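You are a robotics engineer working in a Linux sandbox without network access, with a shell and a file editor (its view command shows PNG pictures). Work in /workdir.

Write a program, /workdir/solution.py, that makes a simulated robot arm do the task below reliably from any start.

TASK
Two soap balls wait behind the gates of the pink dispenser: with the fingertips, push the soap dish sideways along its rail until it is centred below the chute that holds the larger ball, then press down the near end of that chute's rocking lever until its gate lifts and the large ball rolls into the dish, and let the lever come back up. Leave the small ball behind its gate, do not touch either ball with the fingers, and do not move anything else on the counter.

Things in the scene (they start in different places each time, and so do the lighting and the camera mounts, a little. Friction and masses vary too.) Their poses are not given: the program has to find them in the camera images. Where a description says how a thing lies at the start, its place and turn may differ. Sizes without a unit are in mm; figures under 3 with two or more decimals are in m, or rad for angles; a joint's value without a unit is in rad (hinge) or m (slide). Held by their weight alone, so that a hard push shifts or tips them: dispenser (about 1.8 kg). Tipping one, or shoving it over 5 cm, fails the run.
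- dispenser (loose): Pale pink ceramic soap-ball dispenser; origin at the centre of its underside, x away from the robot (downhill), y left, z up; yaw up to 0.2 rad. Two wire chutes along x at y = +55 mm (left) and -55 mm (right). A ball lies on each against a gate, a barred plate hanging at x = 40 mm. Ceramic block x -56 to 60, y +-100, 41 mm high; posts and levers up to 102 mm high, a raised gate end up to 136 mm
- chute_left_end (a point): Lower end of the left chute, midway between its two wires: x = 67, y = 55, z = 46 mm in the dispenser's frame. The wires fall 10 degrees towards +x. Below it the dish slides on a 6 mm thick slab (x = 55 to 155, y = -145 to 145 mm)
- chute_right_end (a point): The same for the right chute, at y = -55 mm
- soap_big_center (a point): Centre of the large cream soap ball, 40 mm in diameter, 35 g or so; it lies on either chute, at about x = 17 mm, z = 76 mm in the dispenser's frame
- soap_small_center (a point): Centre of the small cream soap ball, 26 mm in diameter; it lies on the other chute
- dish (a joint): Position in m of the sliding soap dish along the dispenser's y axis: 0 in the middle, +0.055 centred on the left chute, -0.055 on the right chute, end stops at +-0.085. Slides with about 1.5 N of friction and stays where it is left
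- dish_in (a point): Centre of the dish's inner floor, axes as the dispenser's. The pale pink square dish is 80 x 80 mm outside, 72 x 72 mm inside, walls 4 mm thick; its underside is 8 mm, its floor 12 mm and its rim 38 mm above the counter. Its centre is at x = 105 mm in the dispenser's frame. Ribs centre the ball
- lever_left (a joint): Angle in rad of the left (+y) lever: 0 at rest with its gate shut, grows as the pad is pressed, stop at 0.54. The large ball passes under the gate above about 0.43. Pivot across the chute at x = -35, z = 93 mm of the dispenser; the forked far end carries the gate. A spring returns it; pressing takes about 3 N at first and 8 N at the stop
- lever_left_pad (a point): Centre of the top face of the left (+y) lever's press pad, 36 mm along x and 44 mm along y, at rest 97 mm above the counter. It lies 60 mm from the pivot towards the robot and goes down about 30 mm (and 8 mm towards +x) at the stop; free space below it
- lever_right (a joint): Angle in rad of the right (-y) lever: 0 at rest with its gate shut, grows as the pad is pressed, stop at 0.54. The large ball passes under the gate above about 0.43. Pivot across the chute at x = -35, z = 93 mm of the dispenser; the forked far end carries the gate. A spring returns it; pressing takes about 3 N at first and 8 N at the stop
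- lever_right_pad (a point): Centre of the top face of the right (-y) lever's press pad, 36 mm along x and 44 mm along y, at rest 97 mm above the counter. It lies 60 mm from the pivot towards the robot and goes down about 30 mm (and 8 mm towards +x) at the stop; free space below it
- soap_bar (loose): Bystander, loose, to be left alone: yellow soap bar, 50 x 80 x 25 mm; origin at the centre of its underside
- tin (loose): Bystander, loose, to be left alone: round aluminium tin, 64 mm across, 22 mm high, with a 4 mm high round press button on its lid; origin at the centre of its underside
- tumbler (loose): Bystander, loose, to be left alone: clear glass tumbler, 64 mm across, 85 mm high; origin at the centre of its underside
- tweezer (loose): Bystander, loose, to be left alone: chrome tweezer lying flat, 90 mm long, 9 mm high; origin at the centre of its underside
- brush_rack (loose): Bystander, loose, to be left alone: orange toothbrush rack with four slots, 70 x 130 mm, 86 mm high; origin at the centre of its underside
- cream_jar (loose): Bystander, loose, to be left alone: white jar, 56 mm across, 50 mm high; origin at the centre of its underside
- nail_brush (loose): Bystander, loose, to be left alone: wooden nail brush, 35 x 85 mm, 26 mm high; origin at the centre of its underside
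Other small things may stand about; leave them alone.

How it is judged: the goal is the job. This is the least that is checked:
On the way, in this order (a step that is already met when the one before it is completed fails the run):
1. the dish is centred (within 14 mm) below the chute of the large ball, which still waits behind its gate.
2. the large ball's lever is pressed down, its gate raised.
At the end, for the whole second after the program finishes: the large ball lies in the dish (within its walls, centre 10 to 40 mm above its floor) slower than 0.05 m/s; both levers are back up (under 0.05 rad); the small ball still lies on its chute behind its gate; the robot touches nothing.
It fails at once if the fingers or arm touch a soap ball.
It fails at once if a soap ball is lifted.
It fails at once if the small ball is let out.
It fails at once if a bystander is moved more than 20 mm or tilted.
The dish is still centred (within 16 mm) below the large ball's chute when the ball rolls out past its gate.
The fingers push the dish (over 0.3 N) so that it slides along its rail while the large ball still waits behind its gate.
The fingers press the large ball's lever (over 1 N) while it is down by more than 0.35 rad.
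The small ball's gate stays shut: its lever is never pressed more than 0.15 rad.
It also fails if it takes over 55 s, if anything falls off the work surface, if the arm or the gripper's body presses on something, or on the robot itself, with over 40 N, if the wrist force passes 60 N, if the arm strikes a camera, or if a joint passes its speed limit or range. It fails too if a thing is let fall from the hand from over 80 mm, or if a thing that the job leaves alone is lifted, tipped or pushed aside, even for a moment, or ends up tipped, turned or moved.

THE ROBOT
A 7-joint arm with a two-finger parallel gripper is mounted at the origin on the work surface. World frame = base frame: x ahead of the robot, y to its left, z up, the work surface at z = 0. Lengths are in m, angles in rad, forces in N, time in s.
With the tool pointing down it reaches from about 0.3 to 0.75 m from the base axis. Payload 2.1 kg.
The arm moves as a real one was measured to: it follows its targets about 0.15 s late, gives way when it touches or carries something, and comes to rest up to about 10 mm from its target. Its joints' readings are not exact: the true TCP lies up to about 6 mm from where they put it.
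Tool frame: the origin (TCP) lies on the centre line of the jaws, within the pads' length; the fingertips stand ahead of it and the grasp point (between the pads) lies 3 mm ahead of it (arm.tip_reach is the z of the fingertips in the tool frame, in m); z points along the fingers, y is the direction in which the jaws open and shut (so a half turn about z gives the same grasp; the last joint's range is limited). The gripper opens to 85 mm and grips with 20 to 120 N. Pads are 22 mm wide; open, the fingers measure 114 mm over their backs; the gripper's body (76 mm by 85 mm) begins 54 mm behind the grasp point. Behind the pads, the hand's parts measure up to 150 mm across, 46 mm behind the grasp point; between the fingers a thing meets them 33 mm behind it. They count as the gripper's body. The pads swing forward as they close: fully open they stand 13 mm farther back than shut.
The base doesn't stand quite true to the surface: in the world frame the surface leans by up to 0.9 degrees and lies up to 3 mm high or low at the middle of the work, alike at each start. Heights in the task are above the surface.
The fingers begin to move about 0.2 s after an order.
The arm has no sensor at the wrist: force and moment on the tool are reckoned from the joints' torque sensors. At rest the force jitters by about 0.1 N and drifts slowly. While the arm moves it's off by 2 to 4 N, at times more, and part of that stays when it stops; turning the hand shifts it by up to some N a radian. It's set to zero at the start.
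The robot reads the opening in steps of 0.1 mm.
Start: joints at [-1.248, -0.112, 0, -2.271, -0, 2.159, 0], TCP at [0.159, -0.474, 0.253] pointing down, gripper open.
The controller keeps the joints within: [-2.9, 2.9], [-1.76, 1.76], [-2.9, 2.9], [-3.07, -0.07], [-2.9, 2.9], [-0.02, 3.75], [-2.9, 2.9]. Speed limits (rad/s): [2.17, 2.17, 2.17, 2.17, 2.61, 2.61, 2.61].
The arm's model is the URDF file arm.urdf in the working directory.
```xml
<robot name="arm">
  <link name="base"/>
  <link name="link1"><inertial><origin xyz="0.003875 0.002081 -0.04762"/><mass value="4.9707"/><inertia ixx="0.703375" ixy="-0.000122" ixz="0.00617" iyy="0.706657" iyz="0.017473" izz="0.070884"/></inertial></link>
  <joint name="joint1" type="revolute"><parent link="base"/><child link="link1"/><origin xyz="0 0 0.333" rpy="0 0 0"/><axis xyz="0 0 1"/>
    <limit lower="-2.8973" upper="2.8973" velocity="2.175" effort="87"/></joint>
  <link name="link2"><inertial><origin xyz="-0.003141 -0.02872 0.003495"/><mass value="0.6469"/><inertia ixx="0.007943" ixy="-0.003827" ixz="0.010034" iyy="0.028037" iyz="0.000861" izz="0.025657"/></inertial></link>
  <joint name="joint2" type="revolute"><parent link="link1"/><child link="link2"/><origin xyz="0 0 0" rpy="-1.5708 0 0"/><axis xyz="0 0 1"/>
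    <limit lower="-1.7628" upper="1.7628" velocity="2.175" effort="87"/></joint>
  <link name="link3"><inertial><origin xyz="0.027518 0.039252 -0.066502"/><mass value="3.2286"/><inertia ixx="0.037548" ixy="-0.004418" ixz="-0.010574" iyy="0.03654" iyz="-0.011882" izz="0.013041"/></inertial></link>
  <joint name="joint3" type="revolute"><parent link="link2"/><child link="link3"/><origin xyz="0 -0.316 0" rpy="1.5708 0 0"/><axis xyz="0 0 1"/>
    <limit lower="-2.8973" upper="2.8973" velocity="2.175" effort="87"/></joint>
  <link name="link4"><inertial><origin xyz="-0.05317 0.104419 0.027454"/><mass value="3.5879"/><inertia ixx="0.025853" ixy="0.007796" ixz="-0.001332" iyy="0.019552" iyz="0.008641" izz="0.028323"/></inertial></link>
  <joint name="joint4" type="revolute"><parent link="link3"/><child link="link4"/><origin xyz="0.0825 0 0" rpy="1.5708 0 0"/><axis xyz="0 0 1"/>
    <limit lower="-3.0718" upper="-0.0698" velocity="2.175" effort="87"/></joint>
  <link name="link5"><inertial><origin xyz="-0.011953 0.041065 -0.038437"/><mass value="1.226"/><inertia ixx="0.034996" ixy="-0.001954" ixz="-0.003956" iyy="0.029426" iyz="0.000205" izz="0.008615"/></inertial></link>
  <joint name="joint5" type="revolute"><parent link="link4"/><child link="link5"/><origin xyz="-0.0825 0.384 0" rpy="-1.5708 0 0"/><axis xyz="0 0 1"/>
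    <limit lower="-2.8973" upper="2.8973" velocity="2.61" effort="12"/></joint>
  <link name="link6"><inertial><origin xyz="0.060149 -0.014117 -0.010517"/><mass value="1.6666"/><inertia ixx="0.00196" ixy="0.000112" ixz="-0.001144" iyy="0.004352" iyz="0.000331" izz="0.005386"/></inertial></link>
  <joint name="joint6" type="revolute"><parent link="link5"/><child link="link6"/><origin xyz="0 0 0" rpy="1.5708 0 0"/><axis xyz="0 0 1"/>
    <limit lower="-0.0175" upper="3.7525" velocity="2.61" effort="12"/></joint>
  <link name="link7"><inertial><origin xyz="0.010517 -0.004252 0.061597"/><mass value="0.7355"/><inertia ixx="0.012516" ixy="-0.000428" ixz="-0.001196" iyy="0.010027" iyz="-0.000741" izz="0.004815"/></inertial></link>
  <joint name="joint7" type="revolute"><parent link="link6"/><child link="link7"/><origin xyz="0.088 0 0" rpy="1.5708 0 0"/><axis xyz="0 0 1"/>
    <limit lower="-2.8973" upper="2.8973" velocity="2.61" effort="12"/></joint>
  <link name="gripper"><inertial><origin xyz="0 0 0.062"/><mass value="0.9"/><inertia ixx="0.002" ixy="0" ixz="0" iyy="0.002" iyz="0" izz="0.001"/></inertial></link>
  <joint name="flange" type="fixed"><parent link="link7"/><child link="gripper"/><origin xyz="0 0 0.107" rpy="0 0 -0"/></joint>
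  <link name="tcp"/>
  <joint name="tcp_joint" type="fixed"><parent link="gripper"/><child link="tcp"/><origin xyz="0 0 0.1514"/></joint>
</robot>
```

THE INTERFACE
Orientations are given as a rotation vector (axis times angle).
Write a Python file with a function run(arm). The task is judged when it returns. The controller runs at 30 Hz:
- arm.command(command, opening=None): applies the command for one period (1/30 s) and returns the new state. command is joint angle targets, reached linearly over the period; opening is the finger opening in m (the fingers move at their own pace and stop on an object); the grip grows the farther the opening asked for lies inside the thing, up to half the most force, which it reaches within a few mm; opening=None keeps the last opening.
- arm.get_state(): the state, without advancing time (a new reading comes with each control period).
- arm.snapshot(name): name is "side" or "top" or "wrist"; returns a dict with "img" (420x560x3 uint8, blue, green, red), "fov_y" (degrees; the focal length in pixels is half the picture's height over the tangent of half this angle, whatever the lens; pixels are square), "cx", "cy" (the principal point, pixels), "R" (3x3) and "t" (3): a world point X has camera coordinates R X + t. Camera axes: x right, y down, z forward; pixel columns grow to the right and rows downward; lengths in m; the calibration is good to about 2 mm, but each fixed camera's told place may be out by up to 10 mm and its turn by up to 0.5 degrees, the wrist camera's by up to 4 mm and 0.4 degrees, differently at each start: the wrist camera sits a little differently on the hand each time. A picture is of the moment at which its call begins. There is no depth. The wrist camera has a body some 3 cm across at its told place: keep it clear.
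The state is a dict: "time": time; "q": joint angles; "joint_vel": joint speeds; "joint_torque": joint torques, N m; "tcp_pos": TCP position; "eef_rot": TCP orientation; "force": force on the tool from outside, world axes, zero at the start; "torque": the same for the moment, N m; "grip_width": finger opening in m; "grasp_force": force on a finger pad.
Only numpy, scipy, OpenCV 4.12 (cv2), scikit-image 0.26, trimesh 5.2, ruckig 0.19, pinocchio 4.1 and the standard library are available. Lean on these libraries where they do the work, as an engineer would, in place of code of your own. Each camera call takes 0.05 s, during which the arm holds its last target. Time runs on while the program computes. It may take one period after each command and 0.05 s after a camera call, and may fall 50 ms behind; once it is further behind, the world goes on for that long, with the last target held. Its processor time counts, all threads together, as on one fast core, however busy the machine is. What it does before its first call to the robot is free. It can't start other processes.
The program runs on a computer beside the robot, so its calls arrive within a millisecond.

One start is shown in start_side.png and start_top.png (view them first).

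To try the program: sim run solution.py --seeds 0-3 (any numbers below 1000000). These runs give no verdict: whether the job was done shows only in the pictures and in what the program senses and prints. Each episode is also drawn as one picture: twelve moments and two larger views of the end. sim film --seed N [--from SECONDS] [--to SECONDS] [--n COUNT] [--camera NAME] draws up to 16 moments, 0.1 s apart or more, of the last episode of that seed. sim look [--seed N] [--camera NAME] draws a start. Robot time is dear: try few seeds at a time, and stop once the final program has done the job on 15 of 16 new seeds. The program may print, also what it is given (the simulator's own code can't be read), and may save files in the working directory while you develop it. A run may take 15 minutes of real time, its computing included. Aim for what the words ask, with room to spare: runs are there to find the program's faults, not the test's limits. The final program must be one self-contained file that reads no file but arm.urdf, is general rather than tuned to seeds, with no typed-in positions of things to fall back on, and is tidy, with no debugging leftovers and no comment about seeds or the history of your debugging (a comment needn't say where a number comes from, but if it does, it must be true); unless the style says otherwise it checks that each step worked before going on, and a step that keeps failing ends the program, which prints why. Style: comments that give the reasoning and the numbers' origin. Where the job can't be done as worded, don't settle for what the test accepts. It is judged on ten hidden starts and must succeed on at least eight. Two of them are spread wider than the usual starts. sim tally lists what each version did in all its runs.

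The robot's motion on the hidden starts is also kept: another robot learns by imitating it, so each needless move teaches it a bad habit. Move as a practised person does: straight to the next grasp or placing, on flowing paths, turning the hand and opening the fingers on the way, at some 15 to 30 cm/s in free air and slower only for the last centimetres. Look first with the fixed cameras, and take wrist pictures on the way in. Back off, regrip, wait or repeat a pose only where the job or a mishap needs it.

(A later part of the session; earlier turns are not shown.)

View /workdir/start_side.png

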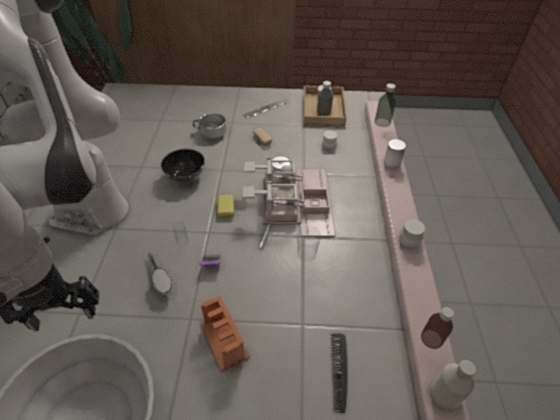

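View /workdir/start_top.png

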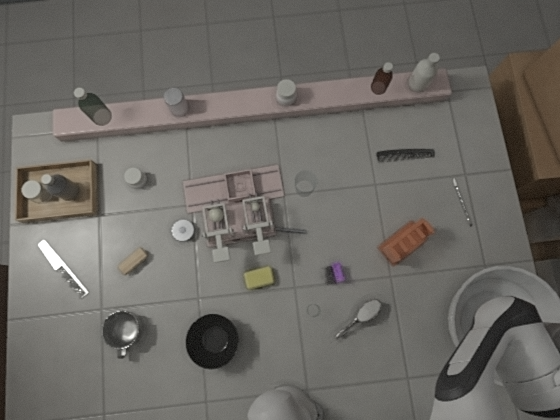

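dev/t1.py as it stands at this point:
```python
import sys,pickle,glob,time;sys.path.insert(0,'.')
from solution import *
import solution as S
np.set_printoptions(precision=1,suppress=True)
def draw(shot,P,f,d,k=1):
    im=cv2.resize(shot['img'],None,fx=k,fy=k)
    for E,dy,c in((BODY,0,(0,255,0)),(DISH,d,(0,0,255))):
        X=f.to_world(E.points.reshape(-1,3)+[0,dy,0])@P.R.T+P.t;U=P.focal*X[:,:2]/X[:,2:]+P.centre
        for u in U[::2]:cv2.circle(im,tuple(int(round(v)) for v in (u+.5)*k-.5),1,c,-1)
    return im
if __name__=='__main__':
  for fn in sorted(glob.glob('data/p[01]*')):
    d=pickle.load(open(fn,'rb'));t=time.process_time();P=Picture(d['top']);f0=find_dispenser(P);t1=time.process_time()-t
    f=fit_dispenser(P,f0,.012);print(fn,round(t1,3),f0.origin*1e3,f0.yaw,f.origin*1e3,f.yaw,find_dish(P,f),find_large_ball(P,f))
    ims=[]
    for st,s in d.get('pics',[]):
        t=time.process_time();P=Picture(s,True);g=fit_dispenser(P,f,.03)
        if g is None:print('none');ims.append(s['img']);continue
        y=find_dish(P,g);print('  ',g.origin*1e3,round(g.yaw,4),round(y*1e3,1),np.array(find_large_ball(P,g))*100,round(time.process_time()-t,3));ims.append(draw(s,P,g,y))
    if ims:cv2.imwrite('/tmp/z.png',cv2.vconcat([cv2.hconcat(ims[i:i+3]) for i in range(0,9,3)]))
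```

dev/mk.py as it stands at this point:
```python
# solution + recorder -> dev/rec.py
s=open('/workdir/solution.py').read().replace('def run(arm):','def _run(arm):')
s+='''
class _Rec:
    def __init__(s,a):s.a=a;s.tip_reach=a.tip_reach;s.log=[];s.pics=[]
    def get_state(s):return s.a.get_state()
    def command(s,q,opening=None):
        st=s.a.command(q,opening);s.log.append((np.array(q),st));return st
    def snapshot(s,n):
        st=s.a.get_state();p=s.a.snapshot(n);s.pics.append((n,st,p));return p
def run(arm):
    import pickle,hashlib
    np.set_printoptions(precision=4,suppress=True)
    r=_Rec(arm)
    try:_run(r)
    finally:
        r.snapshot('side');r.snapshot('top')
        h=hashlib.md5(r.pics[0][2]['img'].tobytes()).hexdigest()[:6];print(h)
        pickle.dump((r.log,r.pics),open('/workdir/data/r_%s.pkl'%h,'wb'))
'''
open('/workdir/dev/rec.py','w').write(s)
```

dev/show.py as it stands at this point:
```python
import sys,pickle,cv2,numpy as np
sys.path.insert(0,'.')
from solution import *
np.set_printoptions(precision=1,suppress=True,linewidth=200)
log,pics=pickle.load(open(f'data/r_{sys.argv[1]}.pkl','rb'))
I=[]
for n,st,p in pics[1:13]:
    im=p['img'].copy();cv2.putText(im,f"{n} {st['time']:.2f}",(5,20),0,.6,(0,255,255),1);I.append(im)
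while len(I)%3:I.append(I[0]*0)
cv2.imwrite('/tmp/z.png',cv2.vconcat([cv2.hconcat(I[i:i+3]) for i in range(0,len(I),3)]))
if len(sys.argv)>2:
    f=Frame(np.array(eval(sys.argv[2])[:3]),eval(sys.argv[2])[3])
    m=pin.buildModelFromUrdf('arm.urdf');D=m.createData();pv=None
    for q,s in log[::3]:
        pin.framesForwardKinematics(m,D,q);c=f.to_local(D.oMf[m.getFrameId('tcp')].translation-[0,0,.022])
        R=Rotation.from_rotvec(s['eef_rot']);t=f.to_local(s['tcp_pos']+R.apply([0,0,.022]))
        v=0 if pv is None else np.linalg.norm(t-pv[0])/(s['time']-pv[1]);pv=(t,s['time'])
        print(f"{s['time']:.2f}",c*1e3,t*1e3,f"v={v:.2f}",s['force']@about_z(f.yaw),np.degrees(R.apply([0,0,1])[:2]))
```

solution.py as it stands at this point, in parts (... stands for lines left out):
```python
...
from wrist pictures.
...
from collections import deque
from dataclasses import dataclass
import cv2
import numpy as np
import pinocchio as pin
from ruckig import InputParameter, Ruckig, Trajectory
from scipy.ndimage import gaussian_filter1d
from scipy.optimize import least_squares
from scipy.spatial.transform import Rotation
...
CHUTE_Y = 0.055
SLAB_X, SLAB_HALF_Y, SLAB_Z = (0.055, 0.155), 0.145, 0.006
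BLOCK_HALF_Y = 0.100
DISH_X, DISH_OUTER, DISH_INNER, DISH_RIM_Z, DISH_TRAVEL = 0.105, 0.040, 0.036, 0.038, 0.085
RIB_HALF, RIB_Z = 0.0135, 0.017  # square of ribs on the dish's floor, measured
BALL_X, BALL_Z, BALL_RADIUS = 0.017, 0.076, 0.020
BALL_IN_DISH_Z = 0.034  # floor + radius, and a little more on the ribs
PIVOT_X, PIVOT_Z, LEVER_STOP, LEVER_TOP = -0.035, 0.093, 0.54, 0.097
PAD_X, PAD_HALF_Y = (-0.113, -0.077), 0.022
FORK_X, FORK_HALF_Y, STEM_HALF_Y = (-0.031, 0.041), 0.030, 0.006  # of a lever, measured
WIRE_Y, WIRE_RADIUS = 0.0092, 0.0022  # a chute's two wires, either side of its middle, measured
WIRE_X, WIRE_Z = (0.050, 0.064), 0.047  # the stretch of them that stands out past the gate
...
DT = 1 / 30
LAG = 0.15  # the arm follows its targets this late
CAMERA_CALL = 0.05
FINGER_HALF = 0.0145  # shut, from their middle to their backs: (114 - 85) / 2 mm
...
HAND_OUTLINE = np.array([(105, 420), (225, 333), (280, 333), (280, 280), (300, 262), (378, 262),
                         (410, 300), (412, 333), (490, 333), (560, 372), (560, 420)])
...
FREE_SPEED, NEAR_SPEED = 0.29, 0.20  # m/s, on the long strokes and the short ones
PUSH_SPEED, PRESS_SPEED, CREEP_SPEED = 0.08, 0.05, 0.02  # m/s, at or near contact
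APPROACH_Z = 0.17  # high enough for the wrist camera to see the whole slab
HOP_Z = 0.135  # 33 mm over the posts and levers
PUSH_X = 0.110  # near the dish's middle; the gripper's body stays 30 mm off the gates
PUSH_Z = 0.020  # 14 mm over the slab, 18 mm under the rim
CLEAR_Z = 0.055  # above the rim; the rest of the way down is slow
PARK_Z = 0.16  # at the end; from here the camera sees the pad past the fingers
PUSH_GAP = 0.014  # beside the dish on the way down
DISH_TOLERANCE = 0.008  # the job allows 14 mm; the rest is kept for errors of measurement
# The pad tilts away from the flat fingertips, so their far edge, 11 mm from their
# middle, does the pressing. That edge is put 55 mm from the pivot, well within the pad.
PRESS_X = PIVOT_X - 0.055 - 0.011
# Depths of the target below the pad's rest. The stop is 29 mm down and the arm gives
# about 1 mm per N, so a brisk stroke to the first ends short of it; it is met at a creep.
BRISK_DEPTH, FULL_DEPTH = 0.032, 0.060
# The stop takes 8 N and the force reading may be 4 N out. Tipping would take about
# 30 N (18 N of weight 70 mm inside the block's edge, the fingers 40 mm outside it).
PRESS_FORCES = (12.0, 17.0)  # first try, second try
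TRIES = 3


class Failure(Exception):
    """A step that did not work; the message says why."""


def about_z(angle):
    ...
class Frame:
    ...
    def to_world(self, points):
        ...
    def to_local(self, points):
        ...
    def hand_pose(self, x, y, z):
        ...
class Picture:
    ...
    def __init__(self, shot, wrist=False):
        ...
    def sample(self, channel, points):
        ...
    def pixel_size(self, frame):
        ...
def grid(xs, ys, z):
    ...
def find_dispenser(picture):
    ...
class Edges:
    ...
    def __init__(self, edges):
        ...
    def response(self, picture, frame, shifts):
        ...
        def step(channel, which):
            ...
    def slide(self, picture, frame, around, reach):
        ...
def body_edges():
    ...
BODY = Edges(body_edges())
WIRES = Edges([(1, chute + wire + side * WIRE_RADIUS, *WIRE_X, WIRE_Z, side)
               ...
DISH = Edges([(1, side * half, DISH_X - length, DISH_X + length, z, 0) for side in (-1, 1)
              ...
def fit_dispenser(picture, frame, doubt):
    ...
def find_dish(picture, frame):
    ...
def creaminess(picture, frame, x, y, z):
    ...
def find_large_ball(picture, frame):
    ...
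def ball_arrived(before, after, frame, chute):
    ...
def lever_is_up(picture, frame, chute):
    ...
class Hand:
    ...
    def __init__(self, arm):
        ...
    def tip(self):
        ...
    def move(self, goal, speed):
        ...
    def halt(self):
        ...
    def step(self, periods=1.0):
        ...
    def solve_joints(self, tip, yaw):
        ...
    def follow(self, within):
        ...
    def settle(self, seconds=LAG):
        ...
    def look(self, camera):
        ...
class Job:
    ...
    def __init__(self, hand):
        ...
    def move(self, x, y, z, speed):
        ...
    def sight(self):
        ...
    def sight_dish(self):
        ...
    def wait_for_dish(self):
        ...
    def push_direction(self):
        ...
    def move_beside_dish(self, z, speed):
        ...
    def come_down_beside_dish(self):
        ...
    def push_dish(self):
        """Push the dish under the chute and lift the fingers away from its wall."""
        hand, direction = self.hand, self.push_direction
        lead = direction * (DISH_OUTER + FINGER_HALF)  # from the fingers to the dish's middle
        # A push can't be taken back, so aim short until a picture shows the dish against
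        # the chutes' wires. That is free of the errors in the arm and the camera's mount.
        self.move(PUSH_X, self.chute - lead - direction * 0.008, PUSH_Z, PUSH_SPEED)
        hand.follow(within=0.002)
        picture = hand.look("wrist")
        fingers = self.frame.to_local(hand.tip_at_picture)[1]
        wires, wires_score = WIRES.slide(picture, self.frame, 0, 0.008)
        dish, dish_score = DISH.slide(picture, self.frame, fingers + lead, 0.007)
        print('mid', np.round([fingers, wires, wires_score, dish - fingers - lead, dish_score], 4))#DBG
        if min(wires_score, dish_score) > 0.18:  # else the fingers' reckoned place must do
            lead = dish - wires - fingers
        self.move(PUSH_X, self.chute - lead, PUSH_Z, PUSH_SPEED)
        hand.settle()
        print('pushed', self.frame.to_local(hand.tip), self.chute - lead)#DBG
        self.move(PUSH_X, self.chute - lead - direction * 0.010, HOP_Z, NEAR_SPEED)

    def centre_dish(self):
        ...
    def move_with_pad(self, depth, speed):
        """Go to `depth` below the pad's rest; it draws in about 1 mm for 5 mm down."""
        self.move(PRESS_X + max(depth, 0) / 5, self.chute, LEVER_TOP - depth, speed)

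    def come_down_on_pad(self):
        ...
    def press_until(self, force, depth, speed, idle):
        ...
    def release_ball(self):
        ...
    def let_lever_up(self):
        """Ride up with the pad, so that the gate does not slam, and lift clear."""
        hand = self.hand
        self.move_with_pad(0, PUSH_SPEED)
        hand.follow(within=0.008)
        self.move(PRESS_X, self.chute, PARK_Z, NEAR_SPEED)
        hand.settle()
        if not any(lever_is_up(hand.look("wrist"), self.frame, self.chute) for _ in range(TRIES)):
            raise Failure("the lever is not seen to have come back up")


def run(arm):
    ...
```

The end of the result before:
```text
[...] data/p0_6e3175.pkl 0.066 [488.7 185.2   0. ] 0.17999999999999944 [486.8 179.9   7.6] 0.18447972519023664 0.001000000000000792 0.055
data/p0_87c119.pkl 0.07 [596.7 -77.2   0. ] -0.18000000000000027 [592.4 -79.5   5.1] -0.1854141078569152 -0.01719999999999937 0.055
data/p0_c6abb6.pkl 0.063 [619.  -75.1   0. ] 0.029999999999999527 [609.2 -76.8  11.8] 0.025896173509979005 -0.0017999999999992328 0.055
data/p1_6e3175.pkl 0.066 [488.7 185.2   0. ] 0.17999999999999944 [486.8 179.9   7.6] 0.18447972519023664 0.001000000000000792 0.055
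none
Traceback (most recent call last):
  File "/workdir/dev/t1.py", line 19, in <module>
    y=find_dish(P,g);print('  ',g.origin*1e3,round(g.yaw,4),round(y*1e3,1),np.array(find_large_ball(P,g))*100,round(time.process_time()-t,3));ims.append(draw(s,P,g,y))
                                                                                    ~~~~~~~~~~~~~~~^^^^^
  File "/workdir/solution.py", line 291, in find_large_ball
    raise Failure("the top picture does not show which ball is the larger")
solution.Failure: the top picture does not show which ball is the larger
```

```bash
cd /workdir; cat > dev/t4.py <<'E'
import sys;sys.path[:0]=['.','dev']
from t1 import *
np.set_printoptions(precision=4)
d=pickle.load(open('data/p1_6e3175.pkl','rb'));g=Frame(np.array([0.4999, 0.1685, 0.0062]),.198)
k=fit_dispenser(Picture(d['pics'][8][1],True),g,.016);print('no contact',k,k and k.to_world([-.095,.055,.097]))
rows=[]
for h in('694a0c','6e3175'):
    log,pics=pickle.load(open(f'data/r_{h}.pkl','rb'))
    a,b=pics[0][2],pics[-1][2];P=Picture(a);f=fit_dispenser(P,find_dispenser(P),.012)
    X=f.to_world([.06,0,0])@P.R.T+P.t;u,v=(P.focal*X[:2]/X[2]+P.centre).astype(int)
    c=lambda s:cv2.resize(s['img'][v-50:v+50,u-70:u+70],None,fx=4,fy=4,interpolation=cv2.INTER_CUBIC)
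    rows.append(cv2.hconcat([c(a),c(b),cv2.convertScaleAbs(c(a).astype(float)-c(b),alpha=4)]))
cv2.imwrite('/tmp/z.png',cv2.vconcat(rows))
E
python3 dev/t4.py
```

View /tmp/z.png

```text
no contact Frame(origin=array([0.5012, 0.1721, 0.0056]), yaw=np.float64(0.19597309329482493)) [0.3973 0.2076 0.1026]
```

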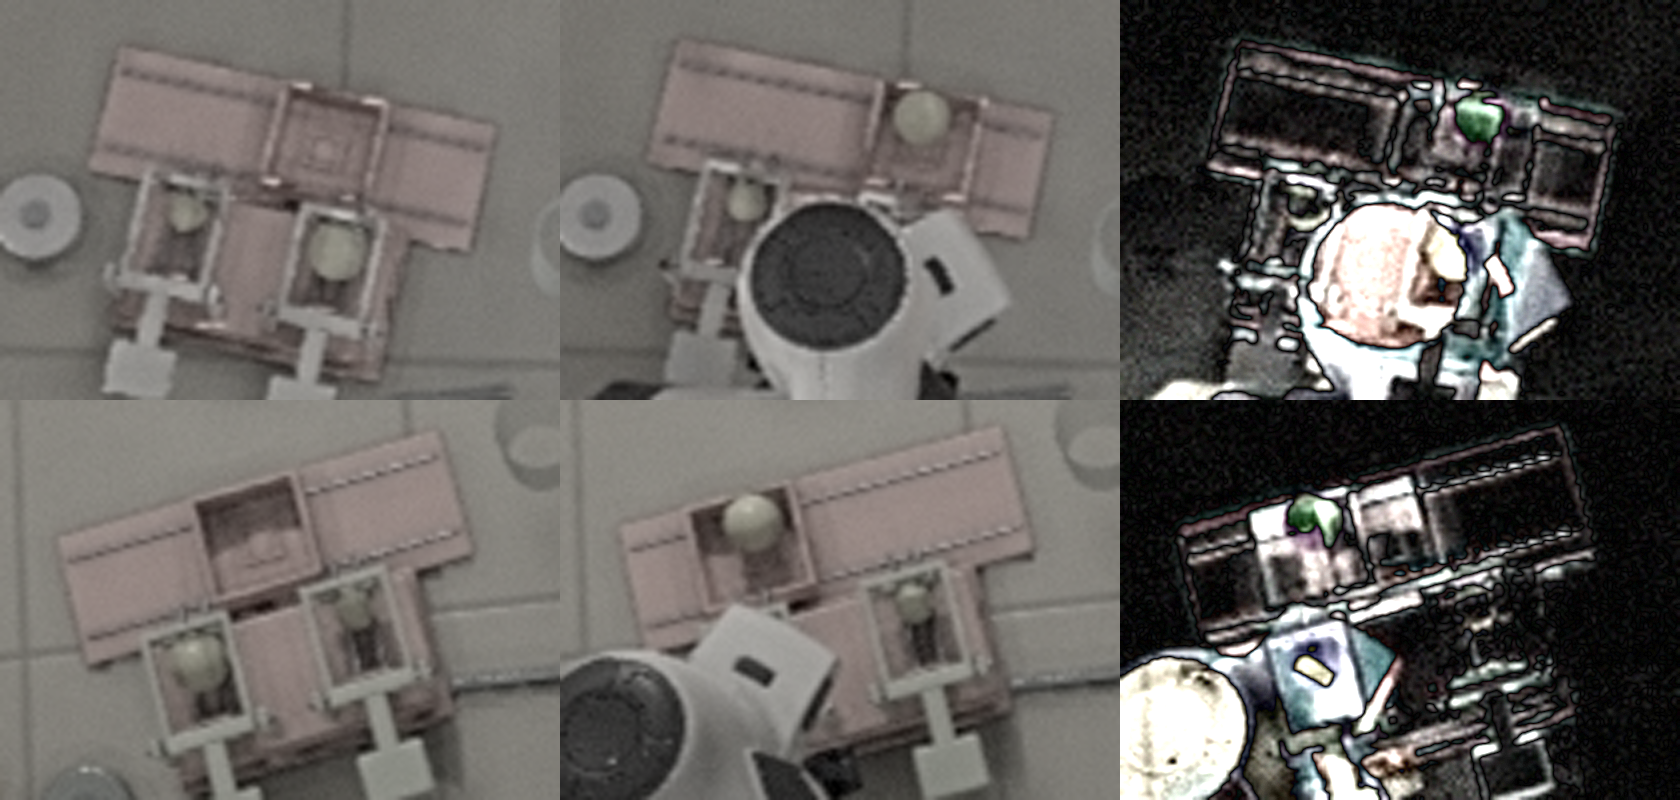

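```bash
cd /workdir; sim film --seed 1 --from 7.9 --to 10.2 --n 16 --camera wrist; cat > dev/moved.py <<'E'
import sys,pickle;sys.path[:0]=['.','dev']
from solution import *
np.set_printoptions(precision=1,suppress=True)
SL=Edges([(0,.155,-.14,.14,.006,-1),(1,.145,.06,.15,.006,-1),(1,-.145,.06,.15,.006,1)])
def shift(P,f):
    sh=np.arange(-.015,.015,.0002);r=SL.response(P,f,sh);r=np.nan_to_num(np.arctanh(np.clip(r,-.99,.99)))
    g=lambda k:sh[gaussian_filter1d(r[k].sum(0),5).argmax()]*1e3
    return np.array([g(slice(0,4)),g(slice(10,14)),g(slice(14,None))])
if __name__=='__main__':
  for h in sys.argv[1:]:
    log,pics=pickle.load(open(f'data/r_{h}.pkl','rb'));P=Picture(pics[0][2]);f=fit_dispenser(P,find_dispenser(P),.012)
    print(h,'top end: dx(right) dx(left) dy',shift(Picture(pics[-1][2]),f)-shift(P,f))
    S=[(s['time'],Picture(p)) for n,s,p in pics if n=='side'];b=shift(S[0][1],f)
    print([(round(t,1),shift(P,f)-b) for t,P in S[1:]])
E
python3 dev/moved.py 694a0c 6e3175
```

```text
picture: /workdir/pics/part_0_1.png
694a0c top end: dx(right) dx(left) dy [8.  5.6 3.2]
[(8.6, array([-0.2,  0.4, -6. ])), (10.6, array([ 8.6,  5.6, -6.4]))]
6e3175 top end: dx(right) dx(left) dy [ 3.4  0.6 -2.2]
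[(9.1, array([-0.4,  3. ,  0. ])), (11.1, array([ 3.4, 12.8,  0. ]))]
```

```bash
cd /workdir; python3 - <<'E'
s=open('solution.py').read()
def rep(a,b):
    global s
    assert s.count(a)==1,(a,s.count(a));s=s.replace(a,b)
rep('''        """Go to `depth` below the pad's rest; it draws in about 1 mm for 5 mm down."""
        self.move(PRESS_X + max(depth, 0) / 5, self.chute, LEVER_TOP - depth, speed)''',
'''        """Aim `depth` below the pad's rest, drawing in along its arc."""
        self.move(PRESS_X + max(depth, 0) * DRAW_IN, self.chute, LEVER_TOP - depth, speed)''')
rep("BRISK_DEPTH, FULL_DEPTH = 0.032, 0.060","""BRISK_DEPTH, FULL_DEPTH = 0.032, 0.060
# The fingertips grip the pad better than the dispenser grips the counter, so they must
# follow the pad's arc or they shove it: 5 mm inwards over the target's 40 mm or so. On the
# way up, the arm's friction turns round and holds the fingers about 10 mm farther out
# (seen in the joint readings), which the target makes up for.
DRAW_IN, REVERSAL = 0.12, 0.010""")
rep('''        self.move_with_pad(0, PUSH_SPEED)
        hand.follow(within=0.008)
        self.move(PRESS_X, self.chute, PARK_Z, NEAR_SPEED)''','''        hand.move(hand.goal - np.append(about_z(self.frame.yaw)[:, 0] * REVERSAL, 0), PUSH_SPEED)
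        self.move(PRESS_X - REVERSAL, self.chute, LEVER_TOP, PUSH_SPEED)
        hand.follow(within=0.008)
        self.move(PRESS_X - REVERSAL, self.chute, PARK_Z, NEAR_SPEED)''')
rep("fingers + lead, 0.007","fingers + lead, 0.008")
open('solution.py','w').write(s)
E
python3 dev/mk.py; sim run dev/rec.py --seeds 2-3; python3 dev/moved.py 87c119 c6abb6
```

```text
seed 2: ran (12.28 s)
  peaks (forces smoothed over 0.04 s; joint_speed as a share of its limit): {'wrist_N': 14.82, 'joint_speed': 0.54}
  printed:
    top Frame(origin=array([ 0.5924, -0.0795,  0.    ]), yaw=np.float64(-0.1854141078569152)) 0.055 -0.01719999999999937
    sight 2.33 Frame(origin=array([ 0.5952, -0.0843,  0.0027]), yaw=np.float64(-0.19682133795164508))
     dish -0.013
    sight 2.88 Frame(origin=array([ 0.5912, -0.0852,  0.0005]), yaw=np.float64(-0.1548992714626421))
     dish -0.0165
    mid [-0.0168  0.0032  0.4472  0.0018  0.369 ]
    pushed [0.1133 0.0008 0.0197] 0.001899999999999999
    sight 6.48 Frame(origin=array([ 0.5924, -0.0846,  0.0021]), yaw=np.float64(-0.15039420617765126))
     dish 0.0549
    sight 6.93 Frame(origin=array([ 0.5923, -0.0809,  0.0027]), yaw=np.float64(-0.14337422532178265))
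    pressed 9.1167 [-0.0994  0.0554  0.0637] [-0.0954  0.055   0.0504] [-4.4975  0.5403 14.0559] 1.2803383233579706
    gain 0.144
    up 0.84 0.49
    Done: the large ball is in the dish and the lever is up.
    87c119
seed 3: ran (12.45 s)
  peaks (forces smoothed over 0.04 s; joint_speed as a share of its limit): {'wrist_N': 14.34, 'joint_speed': 0.58}
  printed:
    top Frame(origin=array([ 0.6092, -0.0768,  0.    ]), yaw=np.float64(0.025896173509979005)) 0.055 -0.0017999999999992328
    sight 2.53 Frame(origin=array([ 0.6149, -0.0742,  0.0043]), yaw=np.float64(0.005252856212602392))
     dish 0.0038
    sight 3.08 Frame(origin=array([ 0.6119, -0.0766,  0.0058]), yaw=np.float64(0.045129111096626706))
     dish 0.001
    mid [-0.0176  0.0039  0.3384  0.0004  0.3598]
    pushed [0.1139 0.0038 0.0184] 0.003999999999999997
    sight 6.48 Frame(origin=array([ 0.6138, -0.0766,  0.0054]), yaw=np.float64(0.047695463375110964))
     dish 0.057
    sight 6.93 Frame(origin=array([ 0.6136, -0.0729,  0.0055]), yaw=np.float64(0.04458951131700165))
    pressed 9.25 [-0.0982  0.0554  0.0607] [-0.0951  0.055   0.0477] [-5.0603  1.16   11.5579] -1.1450040179815648
    gain 0.182
    up 0.72 0.53
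    Done: the large ball is in the dish and the lever is up.
    c6abb6
seed 2 drawn, picture: /workdir/pics/film_10_2.png
seed 3 drawn, picture: /workdir/pics/film_10_3.png
2 run
87c119 top end: dx(right) dx(left) dy [ 2.  -4.4  0. ]
[(9.2, array([ 0. , 14.4,  0.4])), (10.9, array([-0.2, 14.2,  0.4]))]
c6abb6 top end: dx(right) dx(left) dy [0.2 0.  0. ]
[(9.3, array([0. , 9.2, 0.2])), (11.1, array([-0.2,  9.8, -0.2]))]
```

View /workdir/pics/film_10_2.png

```bash
cd /workdir; python3 dev/show.py 87c119 "[.5923,-.083,.0025,-.147]" | tail -80
```

View /tmp/z.png

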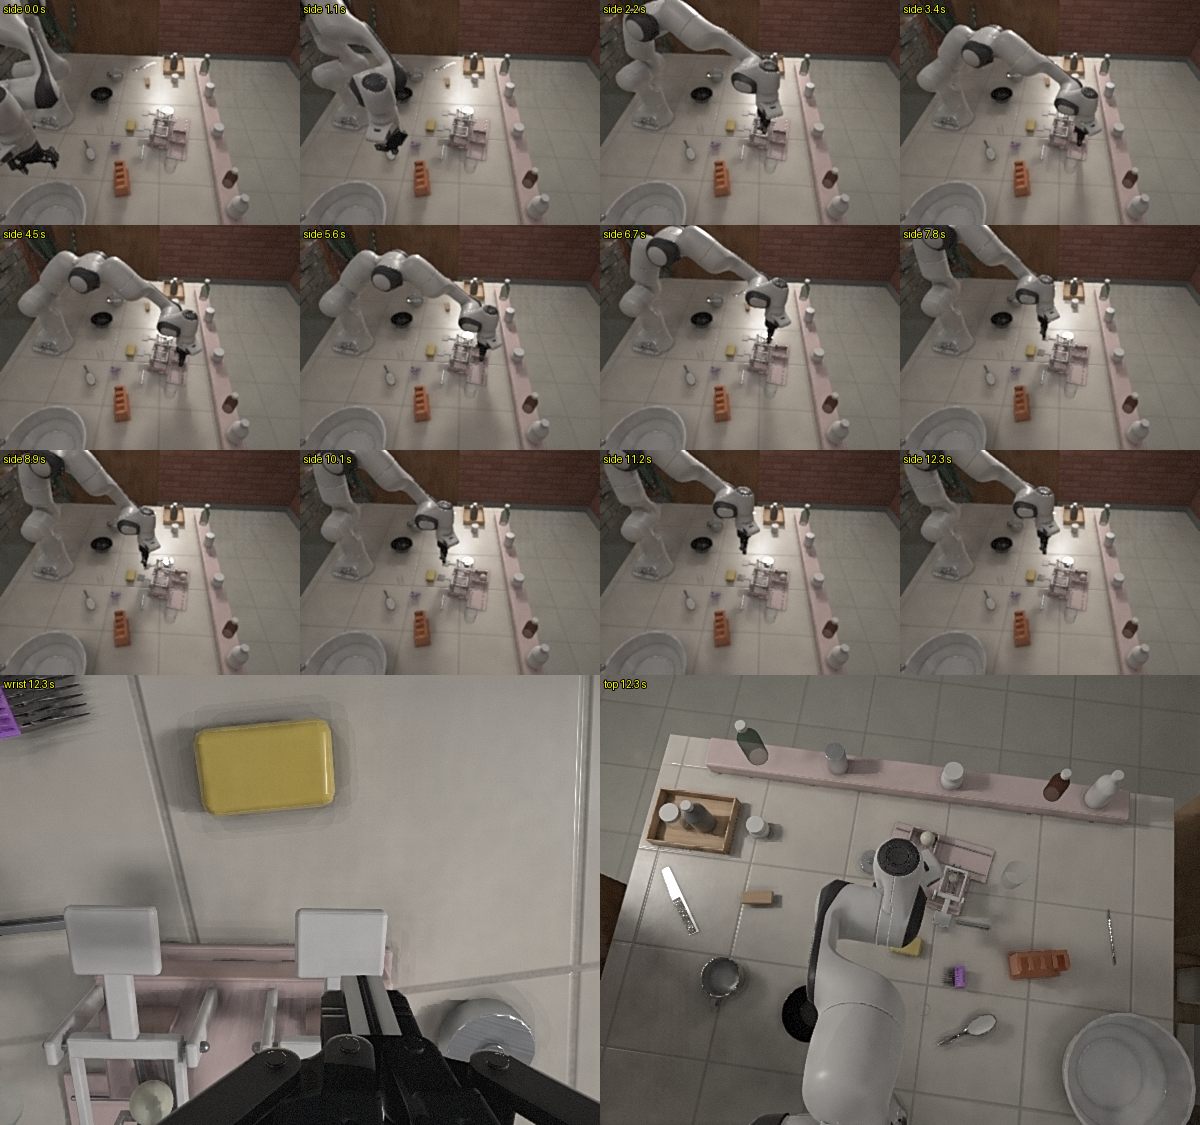

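```text
2.63 [111.1 -91.5 149.1] [103.9 -84.8 164.3] v=0.13 [1.5 0.6 0.6] [ 2.4 -0. ]
2.73 [111.3 -92.  130.3] [106.3 -86.6 155.6] v=0.09 [2.5 0.7 2.6] [ 2. -0.]
2.88 [111.5 -92.  100.4] [102.6 -90.1 130.8] v=0.17 [-0.5  0.6  0.3] [0.6 0.2]
2.98 [111.9 -91.8  80.4] [103.1 -90.2 109.9] v=0.21 [ 0.8  0.4 -0.7] [0.3 0.3]
3.08 [112.2 -91.8  63.5] [103.7 -90.2  88.4] v=0.21 [ 0.7 -0.6  0.1] [0.2 0.3]
3.18 [112.6 -91.7  52.9] [104.2 -90.2  68.6] v=0.20 [0.8 0.1 0.7] [0.2 0.3]
3.28 [113.4 -91.3  45. ] [105.  -90.3  54. ] v=0.15 [ 0.9  0.1 -0.2] [0.3 0.3]
3.38 [114.1 -90.8  37.9] [105.8 -90.2  45.7] v=0.08 [1.7 0.3 0.6] [0.5 0.3]
3.48 [114.6 -90.4  30.3] [106.6 -89.7  41. ] v=0.05 [ 1.2 -0.1  1.3] [0.6 0.2]
3.58 [115.  -90.1  22.7] [107. -89.  36.] v=0.05 [ 1.4 -0.3  2.8] [0.7 0.2]
3.68 [115.4 -89.1  18.7] [106.9 -88.4  28.8] v=0.07 [ 1.  -0.5  1.6] [0.7 0.2]
3.78 [115.9 -83.9  17.6] [106.8 -87.9  21.4] v=0.07 [-0.2  0.2  1.3] [0.8 0.2]
3.88 [116.4 -76.1  17.2] [107.2 -85.8  17.5] v=0.05 [-0.3 -0.4  1.3] [0.8 0.2]
3.98 [116.8 -67.9  17.4] [108.3 -79.6  17.4] v=0.06 [ 0.  -0.6  0.5] [0.9 0.2]
4.08 [116.8 -59.7  17.5] [110.  -70.7  18.1] v=0.09 [-0.9 -1.2  0.5] [1.  0.2]
4.18 [116.5 -51.6  17.4] [110.7 -62.5  18.1] v=0.08 [-2.2 -2.8  2. ] [1.  0.2]
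4.28 [116.1 -43.5  17.4] [111.3 -55.3  18.1] v=0.07 [-0.8 -1.7  1.8] [1.  0.2]
4.38 [115.6 -35.3  17.4] [111.8 -47.8  18.1] v=0.07 [ 0.6 -1.8  2. ] [1.  0.2]
4.48 [115.  -26.9  17.3] [112.2 -39.7  18.1] v=0.08 [ 0.2 -0.8  1.7] [1.  0.2]
4.58 [114.4 -18.7  17.3] [112.6 -31.3  18.1] v=0.08 [-0.9 -0.4  3. ] [1.  0.2]
4.68 [113.6 -12.3  17.3] [112.9 -22.8  18.1] v=0.08 [-0.7 -2.2  2.7] [1.  0.2]
4.83 [112.7 -10.7  17.2] [113.1 -12.1  18.1] v=0.07 [ 1.2 -0.5  1.7] [1.  0.2]
4.93 [111.8  -8.9  17.2] [113.1  -9.8  18.1] v=0.02 [ 1.5 -0.9  1.9] [1.  0.2]
5.03 [110.9  -4.6  17.2] [112.6  -9.7  17.7] v=0.01 [ 2.3 -1.   0.7] [0.9 0.3]
5.13 [110.2  -1.7  17.2] [112.6  -8.7  17.7] v=0.01 [ 2.2 -1.9  1. ] [0.9 0.3]
5.23 [109.4  -0.9  17.3] [112.6  -5.5  17.7] v=0.03 [ 1.8 -1.8  2. ] [0.9 0.3]
5.33 [108.6  -0.2  17.4] [112.5  -2.4  17.6] v=0.03 [ 1.6 -1.3  1.5] [0.9 0.3]
5.43 [107.8  -0.2  18.3] [112.3  -1.1  17.4] v=0.01 [ 0.8 -1.   2.2] [0.9 0.3]
5.53 [107.1  -0.7  24.3] [111.9  -1.   17. ] v=0.01 [ 0.2 -0.7  1.6] [0.8 0.3]
5.63 [106.5  -2.   38.6] [112.1  -1.1  17.5] v=0.01 [-0.9 -0.6 -0.6] [0.9 0.3]
5.73 [106.   -3.8  58.3] [114.1  -1.2  23.1] v=0.06 [-0.  -0.3 -1.5] [1.2 0.2]
5.83 [105.6  -5.6  78.8] [116.5  -1.7  39.5] v=0.17 [-0.4  0.3 -0.9] [1.6 0.1]
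5.93 [105.2  -7.5  99.1] [117.3  -3.4  64. ] v=0.25 [-1.   0.5 -0.7] [ 1.7 -0. ]
6.03 [104.7  -9.2 117.6] [116.2  -5.5  89.4] v=0.26 [ 0.3  1.1 -0.5] [ 1.7 -0.1]
6.13 [102.4  -9.9 129.7] [114.   -7.3 111. ] v=0.22 [0.1 0.3 0.3] [ 1.6 -0.2]
6.23 [ 93.6  -8.  133.4] [111.   -8.5 126.5] v=0.16 [1.6 0.3 0.7] [ 1.3 -0.2]
6.33 [ 76.6  -3.3 133.1] [106.6  -8.5 133.4] v=0.08 [ 3.6 -0.7  0.3] [ 0.9 -0.2]
6.48 [ 38.6   8.3 133. ] [ 85.2  -5.5 128.1] v=0.15 [ 0.2 -1.1 -1.3] [-0.8  0.1]
6.58 [ 10.7  16.9 133.2] [ 63.4   2.1 124.8] v=0.23 [ 1.5 -0.4 -0.9] [-1.9  0.3]
6.68 [-17.1  25.5 133.3] [ 37.9  12.7 124.9] v=0.28 [ 1.7 -0.  -1.5] [-2.5  0.4]
6.78 [-44.9  34.  133.5] [  8.7  23.1 126.8] v=0.31 [ 2.2  0.1 -0.5] [-2.8  0.4]
6.93 [-82.4  45.5 133.6] [-37.4  36.2 128.7] v=0.32 [-0.2  0.9 -0.1] [-3.1  0.3]
7.08 [-103.6   53.6  132.1] [-78.5  46.6 129.1] v=0.28 [-1.9 -0.1 -1.5] [-3.   0.2]
7.18 [-107.5   56.3  125.7] [-97.2  51.5 129.5] v=0.19 [-2.2  0.8  1.4] [-2.6  0.1]
7.28 [-106.5   56.5  116.7] [-108.1   54.8  127.8] v=0.11 [-2.4  0.6  1.7] [-2.1  0.1]
7.38 [-104.5   56.7  110.1] [-112.    55.6  121.9] v=0.07 [-1.   1.9  0.3] [-1.7  0.1]
7.48 [-101.8   57.   104.9] [-112.5   55.5  115.4] v=0.07 [-1.8  1.3 -0.3] [-1.4  0. ]
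7.58 [-99.2  57.2  99.1] [-110.7   55.8  109.8] v=0.06 [-1.2  0.8  0.7] [-1.2  0. ]
7.68 [-98.4  57.3  96.1] [-109.    56.   103.9] v=0.06 [-1.1 -0.1 -0.3] [-1.  0.]
7.78 [-97.9  57.3  91.9] [-107.5   56.2   98.8] v=0.05 [-1.1  0.7 -0.7] [-1.   0.1]
7.88 [-97.3  57.3  87. ] [-107.    56.3   95.5] v=0.03 [-2.6  0.6  2.5] [-1.1  0.1]
7.98 [-96.7  57.3  82. ] [-107.    56.3   93.4] v=0.02 [-2.4  0.6  3.8] [-1.2  0.1]
8.08 [-96.1  57.3  77. ] [-106.9   56.3   90.3] v=0.03 [-2.7  2.1  5. ] [-1.2  0.1]
8.18 [-95.5  57.3  72.1] [-106.5   56.3   85.8] v=0.04 [-2.8  2.1  5.1] [-1.2  0.1]
8.28 [-94.9  57.3  67.2] [-105.8   56.5   80.8] v=0.05 [-2.8  2.   5.4] [-1.2  0.1]
8.38 [-94.6  57.3  64.7] [-104.7   56.6   76.2] v=0.05 [-2.1  2.1  5.9] [-1.   0.1]
8.48 [-94.4  57.3  62.8] [-103.6   56.8   72.7] v=0.04 [-0.8  1.2  6.1] [-1.   0.1]
8.58 [-94.2  57.3  60.8] [-102.9   56.8   70.7] v=0.02 [-1.7  0.3  5.5] [-0.9  0.1]
8.68 [-93.9  57.3  58.9] [-102.4   56.9   69.5] v=0.01 [-1.4 -0.2  6.5] [-0.9  0.1]
8.78 [-93.7  57.3  56.9] [-102.    57.    68.4] v=0.01 [-1.  -0.8  6.2] [-0.9  0.1]
8.88 [-93.4  57.3  54.9] [-101.4   57.    67. ] v=0.01 [-0.5 -0.4  7. ] [-0.8  0.1]
8.98 [-93.2  57.3  52.9] [-100.7   57.    65.5] v=0.02 [-0.  -0.1  7.2] [-0.7  0.1]
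9.08 [-93.   57.3  50.9] [-100.    57.1   63.9] v=0.02 [-2.4  0.  12.6] [-0.6  0.1]
9.23 [-92.9  57.3  50.3] [-99.9  57.1  63.9] v=0.00 [-4.8 -0.6 13.8] [-0.6  0.1]
9.33 [-93.8  57.3  51.1] [-99.9  57.1  63.9] v=0.00 [-4.8 -0.6 13.7] [-0.6  0.1]
9.43 [-98.6  57.3  56.2] [-99.9  57.1  63.9] v=0.00 [-4.8 -0.4 13.9] [-0.6  0.1]
9.53 [-103.7   57.3   64. ] [-99.9  57.1  63.9] v=0.00 [-4.3 -0.6 12.9] [-0.6  0.1]
9.63 [-105.5   57.3   72. ] [-100.2   57.    64.8] v=0.01 [-1.3  0.5  6.9] [-0.6  0.1]
9.73 [-106.5   57.3   79.9] [-101.2   56.9   67.4] v=0.03 [-3.   1.4  4.5] [-0.4  0.1]
9.83 [-107.4   57.3   87.9] [-103.1   56.9   72.4] v=0.05 [-4.4  1.8  3.1] [-0.2  0.1]
9.93 [-108.2   57.3   94.9] [-105.2   56.7   80. ] v=0.08 [-5.1  0.3  1.2] [-0.3  0. ]
10.03 [-108.5   57.3  100.7] [-106.6   56.6   88.3] v=0.08 [-4.6  0.9  2.6] [-0.3  0. ]
10.13 [-108.5   57.3  111.8] [-106.8   56.5   95.7] v=0.07 [-2.2 -0.9  0.6] [-0.1  0. ]
10.23 [-108.5   57.3  127.9] [-104.9   56.7  102.7] v=0.07 [ 0.1 -0.6 -2.1] [0.4 0. ]
10.33 [-108.5   57.3  144.2] [-103.   57.  113.] v=0.10 [ 0.4  0.6 -2.8] [0.7 0. ]
10.43 [-108.5   57.3  155.6] [-101.1   57.2  129. ] v=0.16 [ 0.6 -0.4 -1.7] [ 0.8 -0. ]
10.53 [-108.5   57.3  159.6] [-100.8   57.2  146.3] v=0.17 [-0.3 -0.4  0.2] [ 1. -0.]
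10.63 [-108.5   57.3  159.9] [-102.6   56.9  157.5] v=0.11 [ 0.3  0.3 -0.4] [ 1. -0.]
10.73 [-108.5   57.3  159.9] [-104.1   56.7  160.3] v=0.03 [ 1.   1.3 -0.2] [ 0.9 -0. ]
10.88 [-108.5   57.3  159.9] [-105.4   56.6  159.3] v=0.01 [ 0.8  0.4 -0.8] [ 0.7 -0. ]
```

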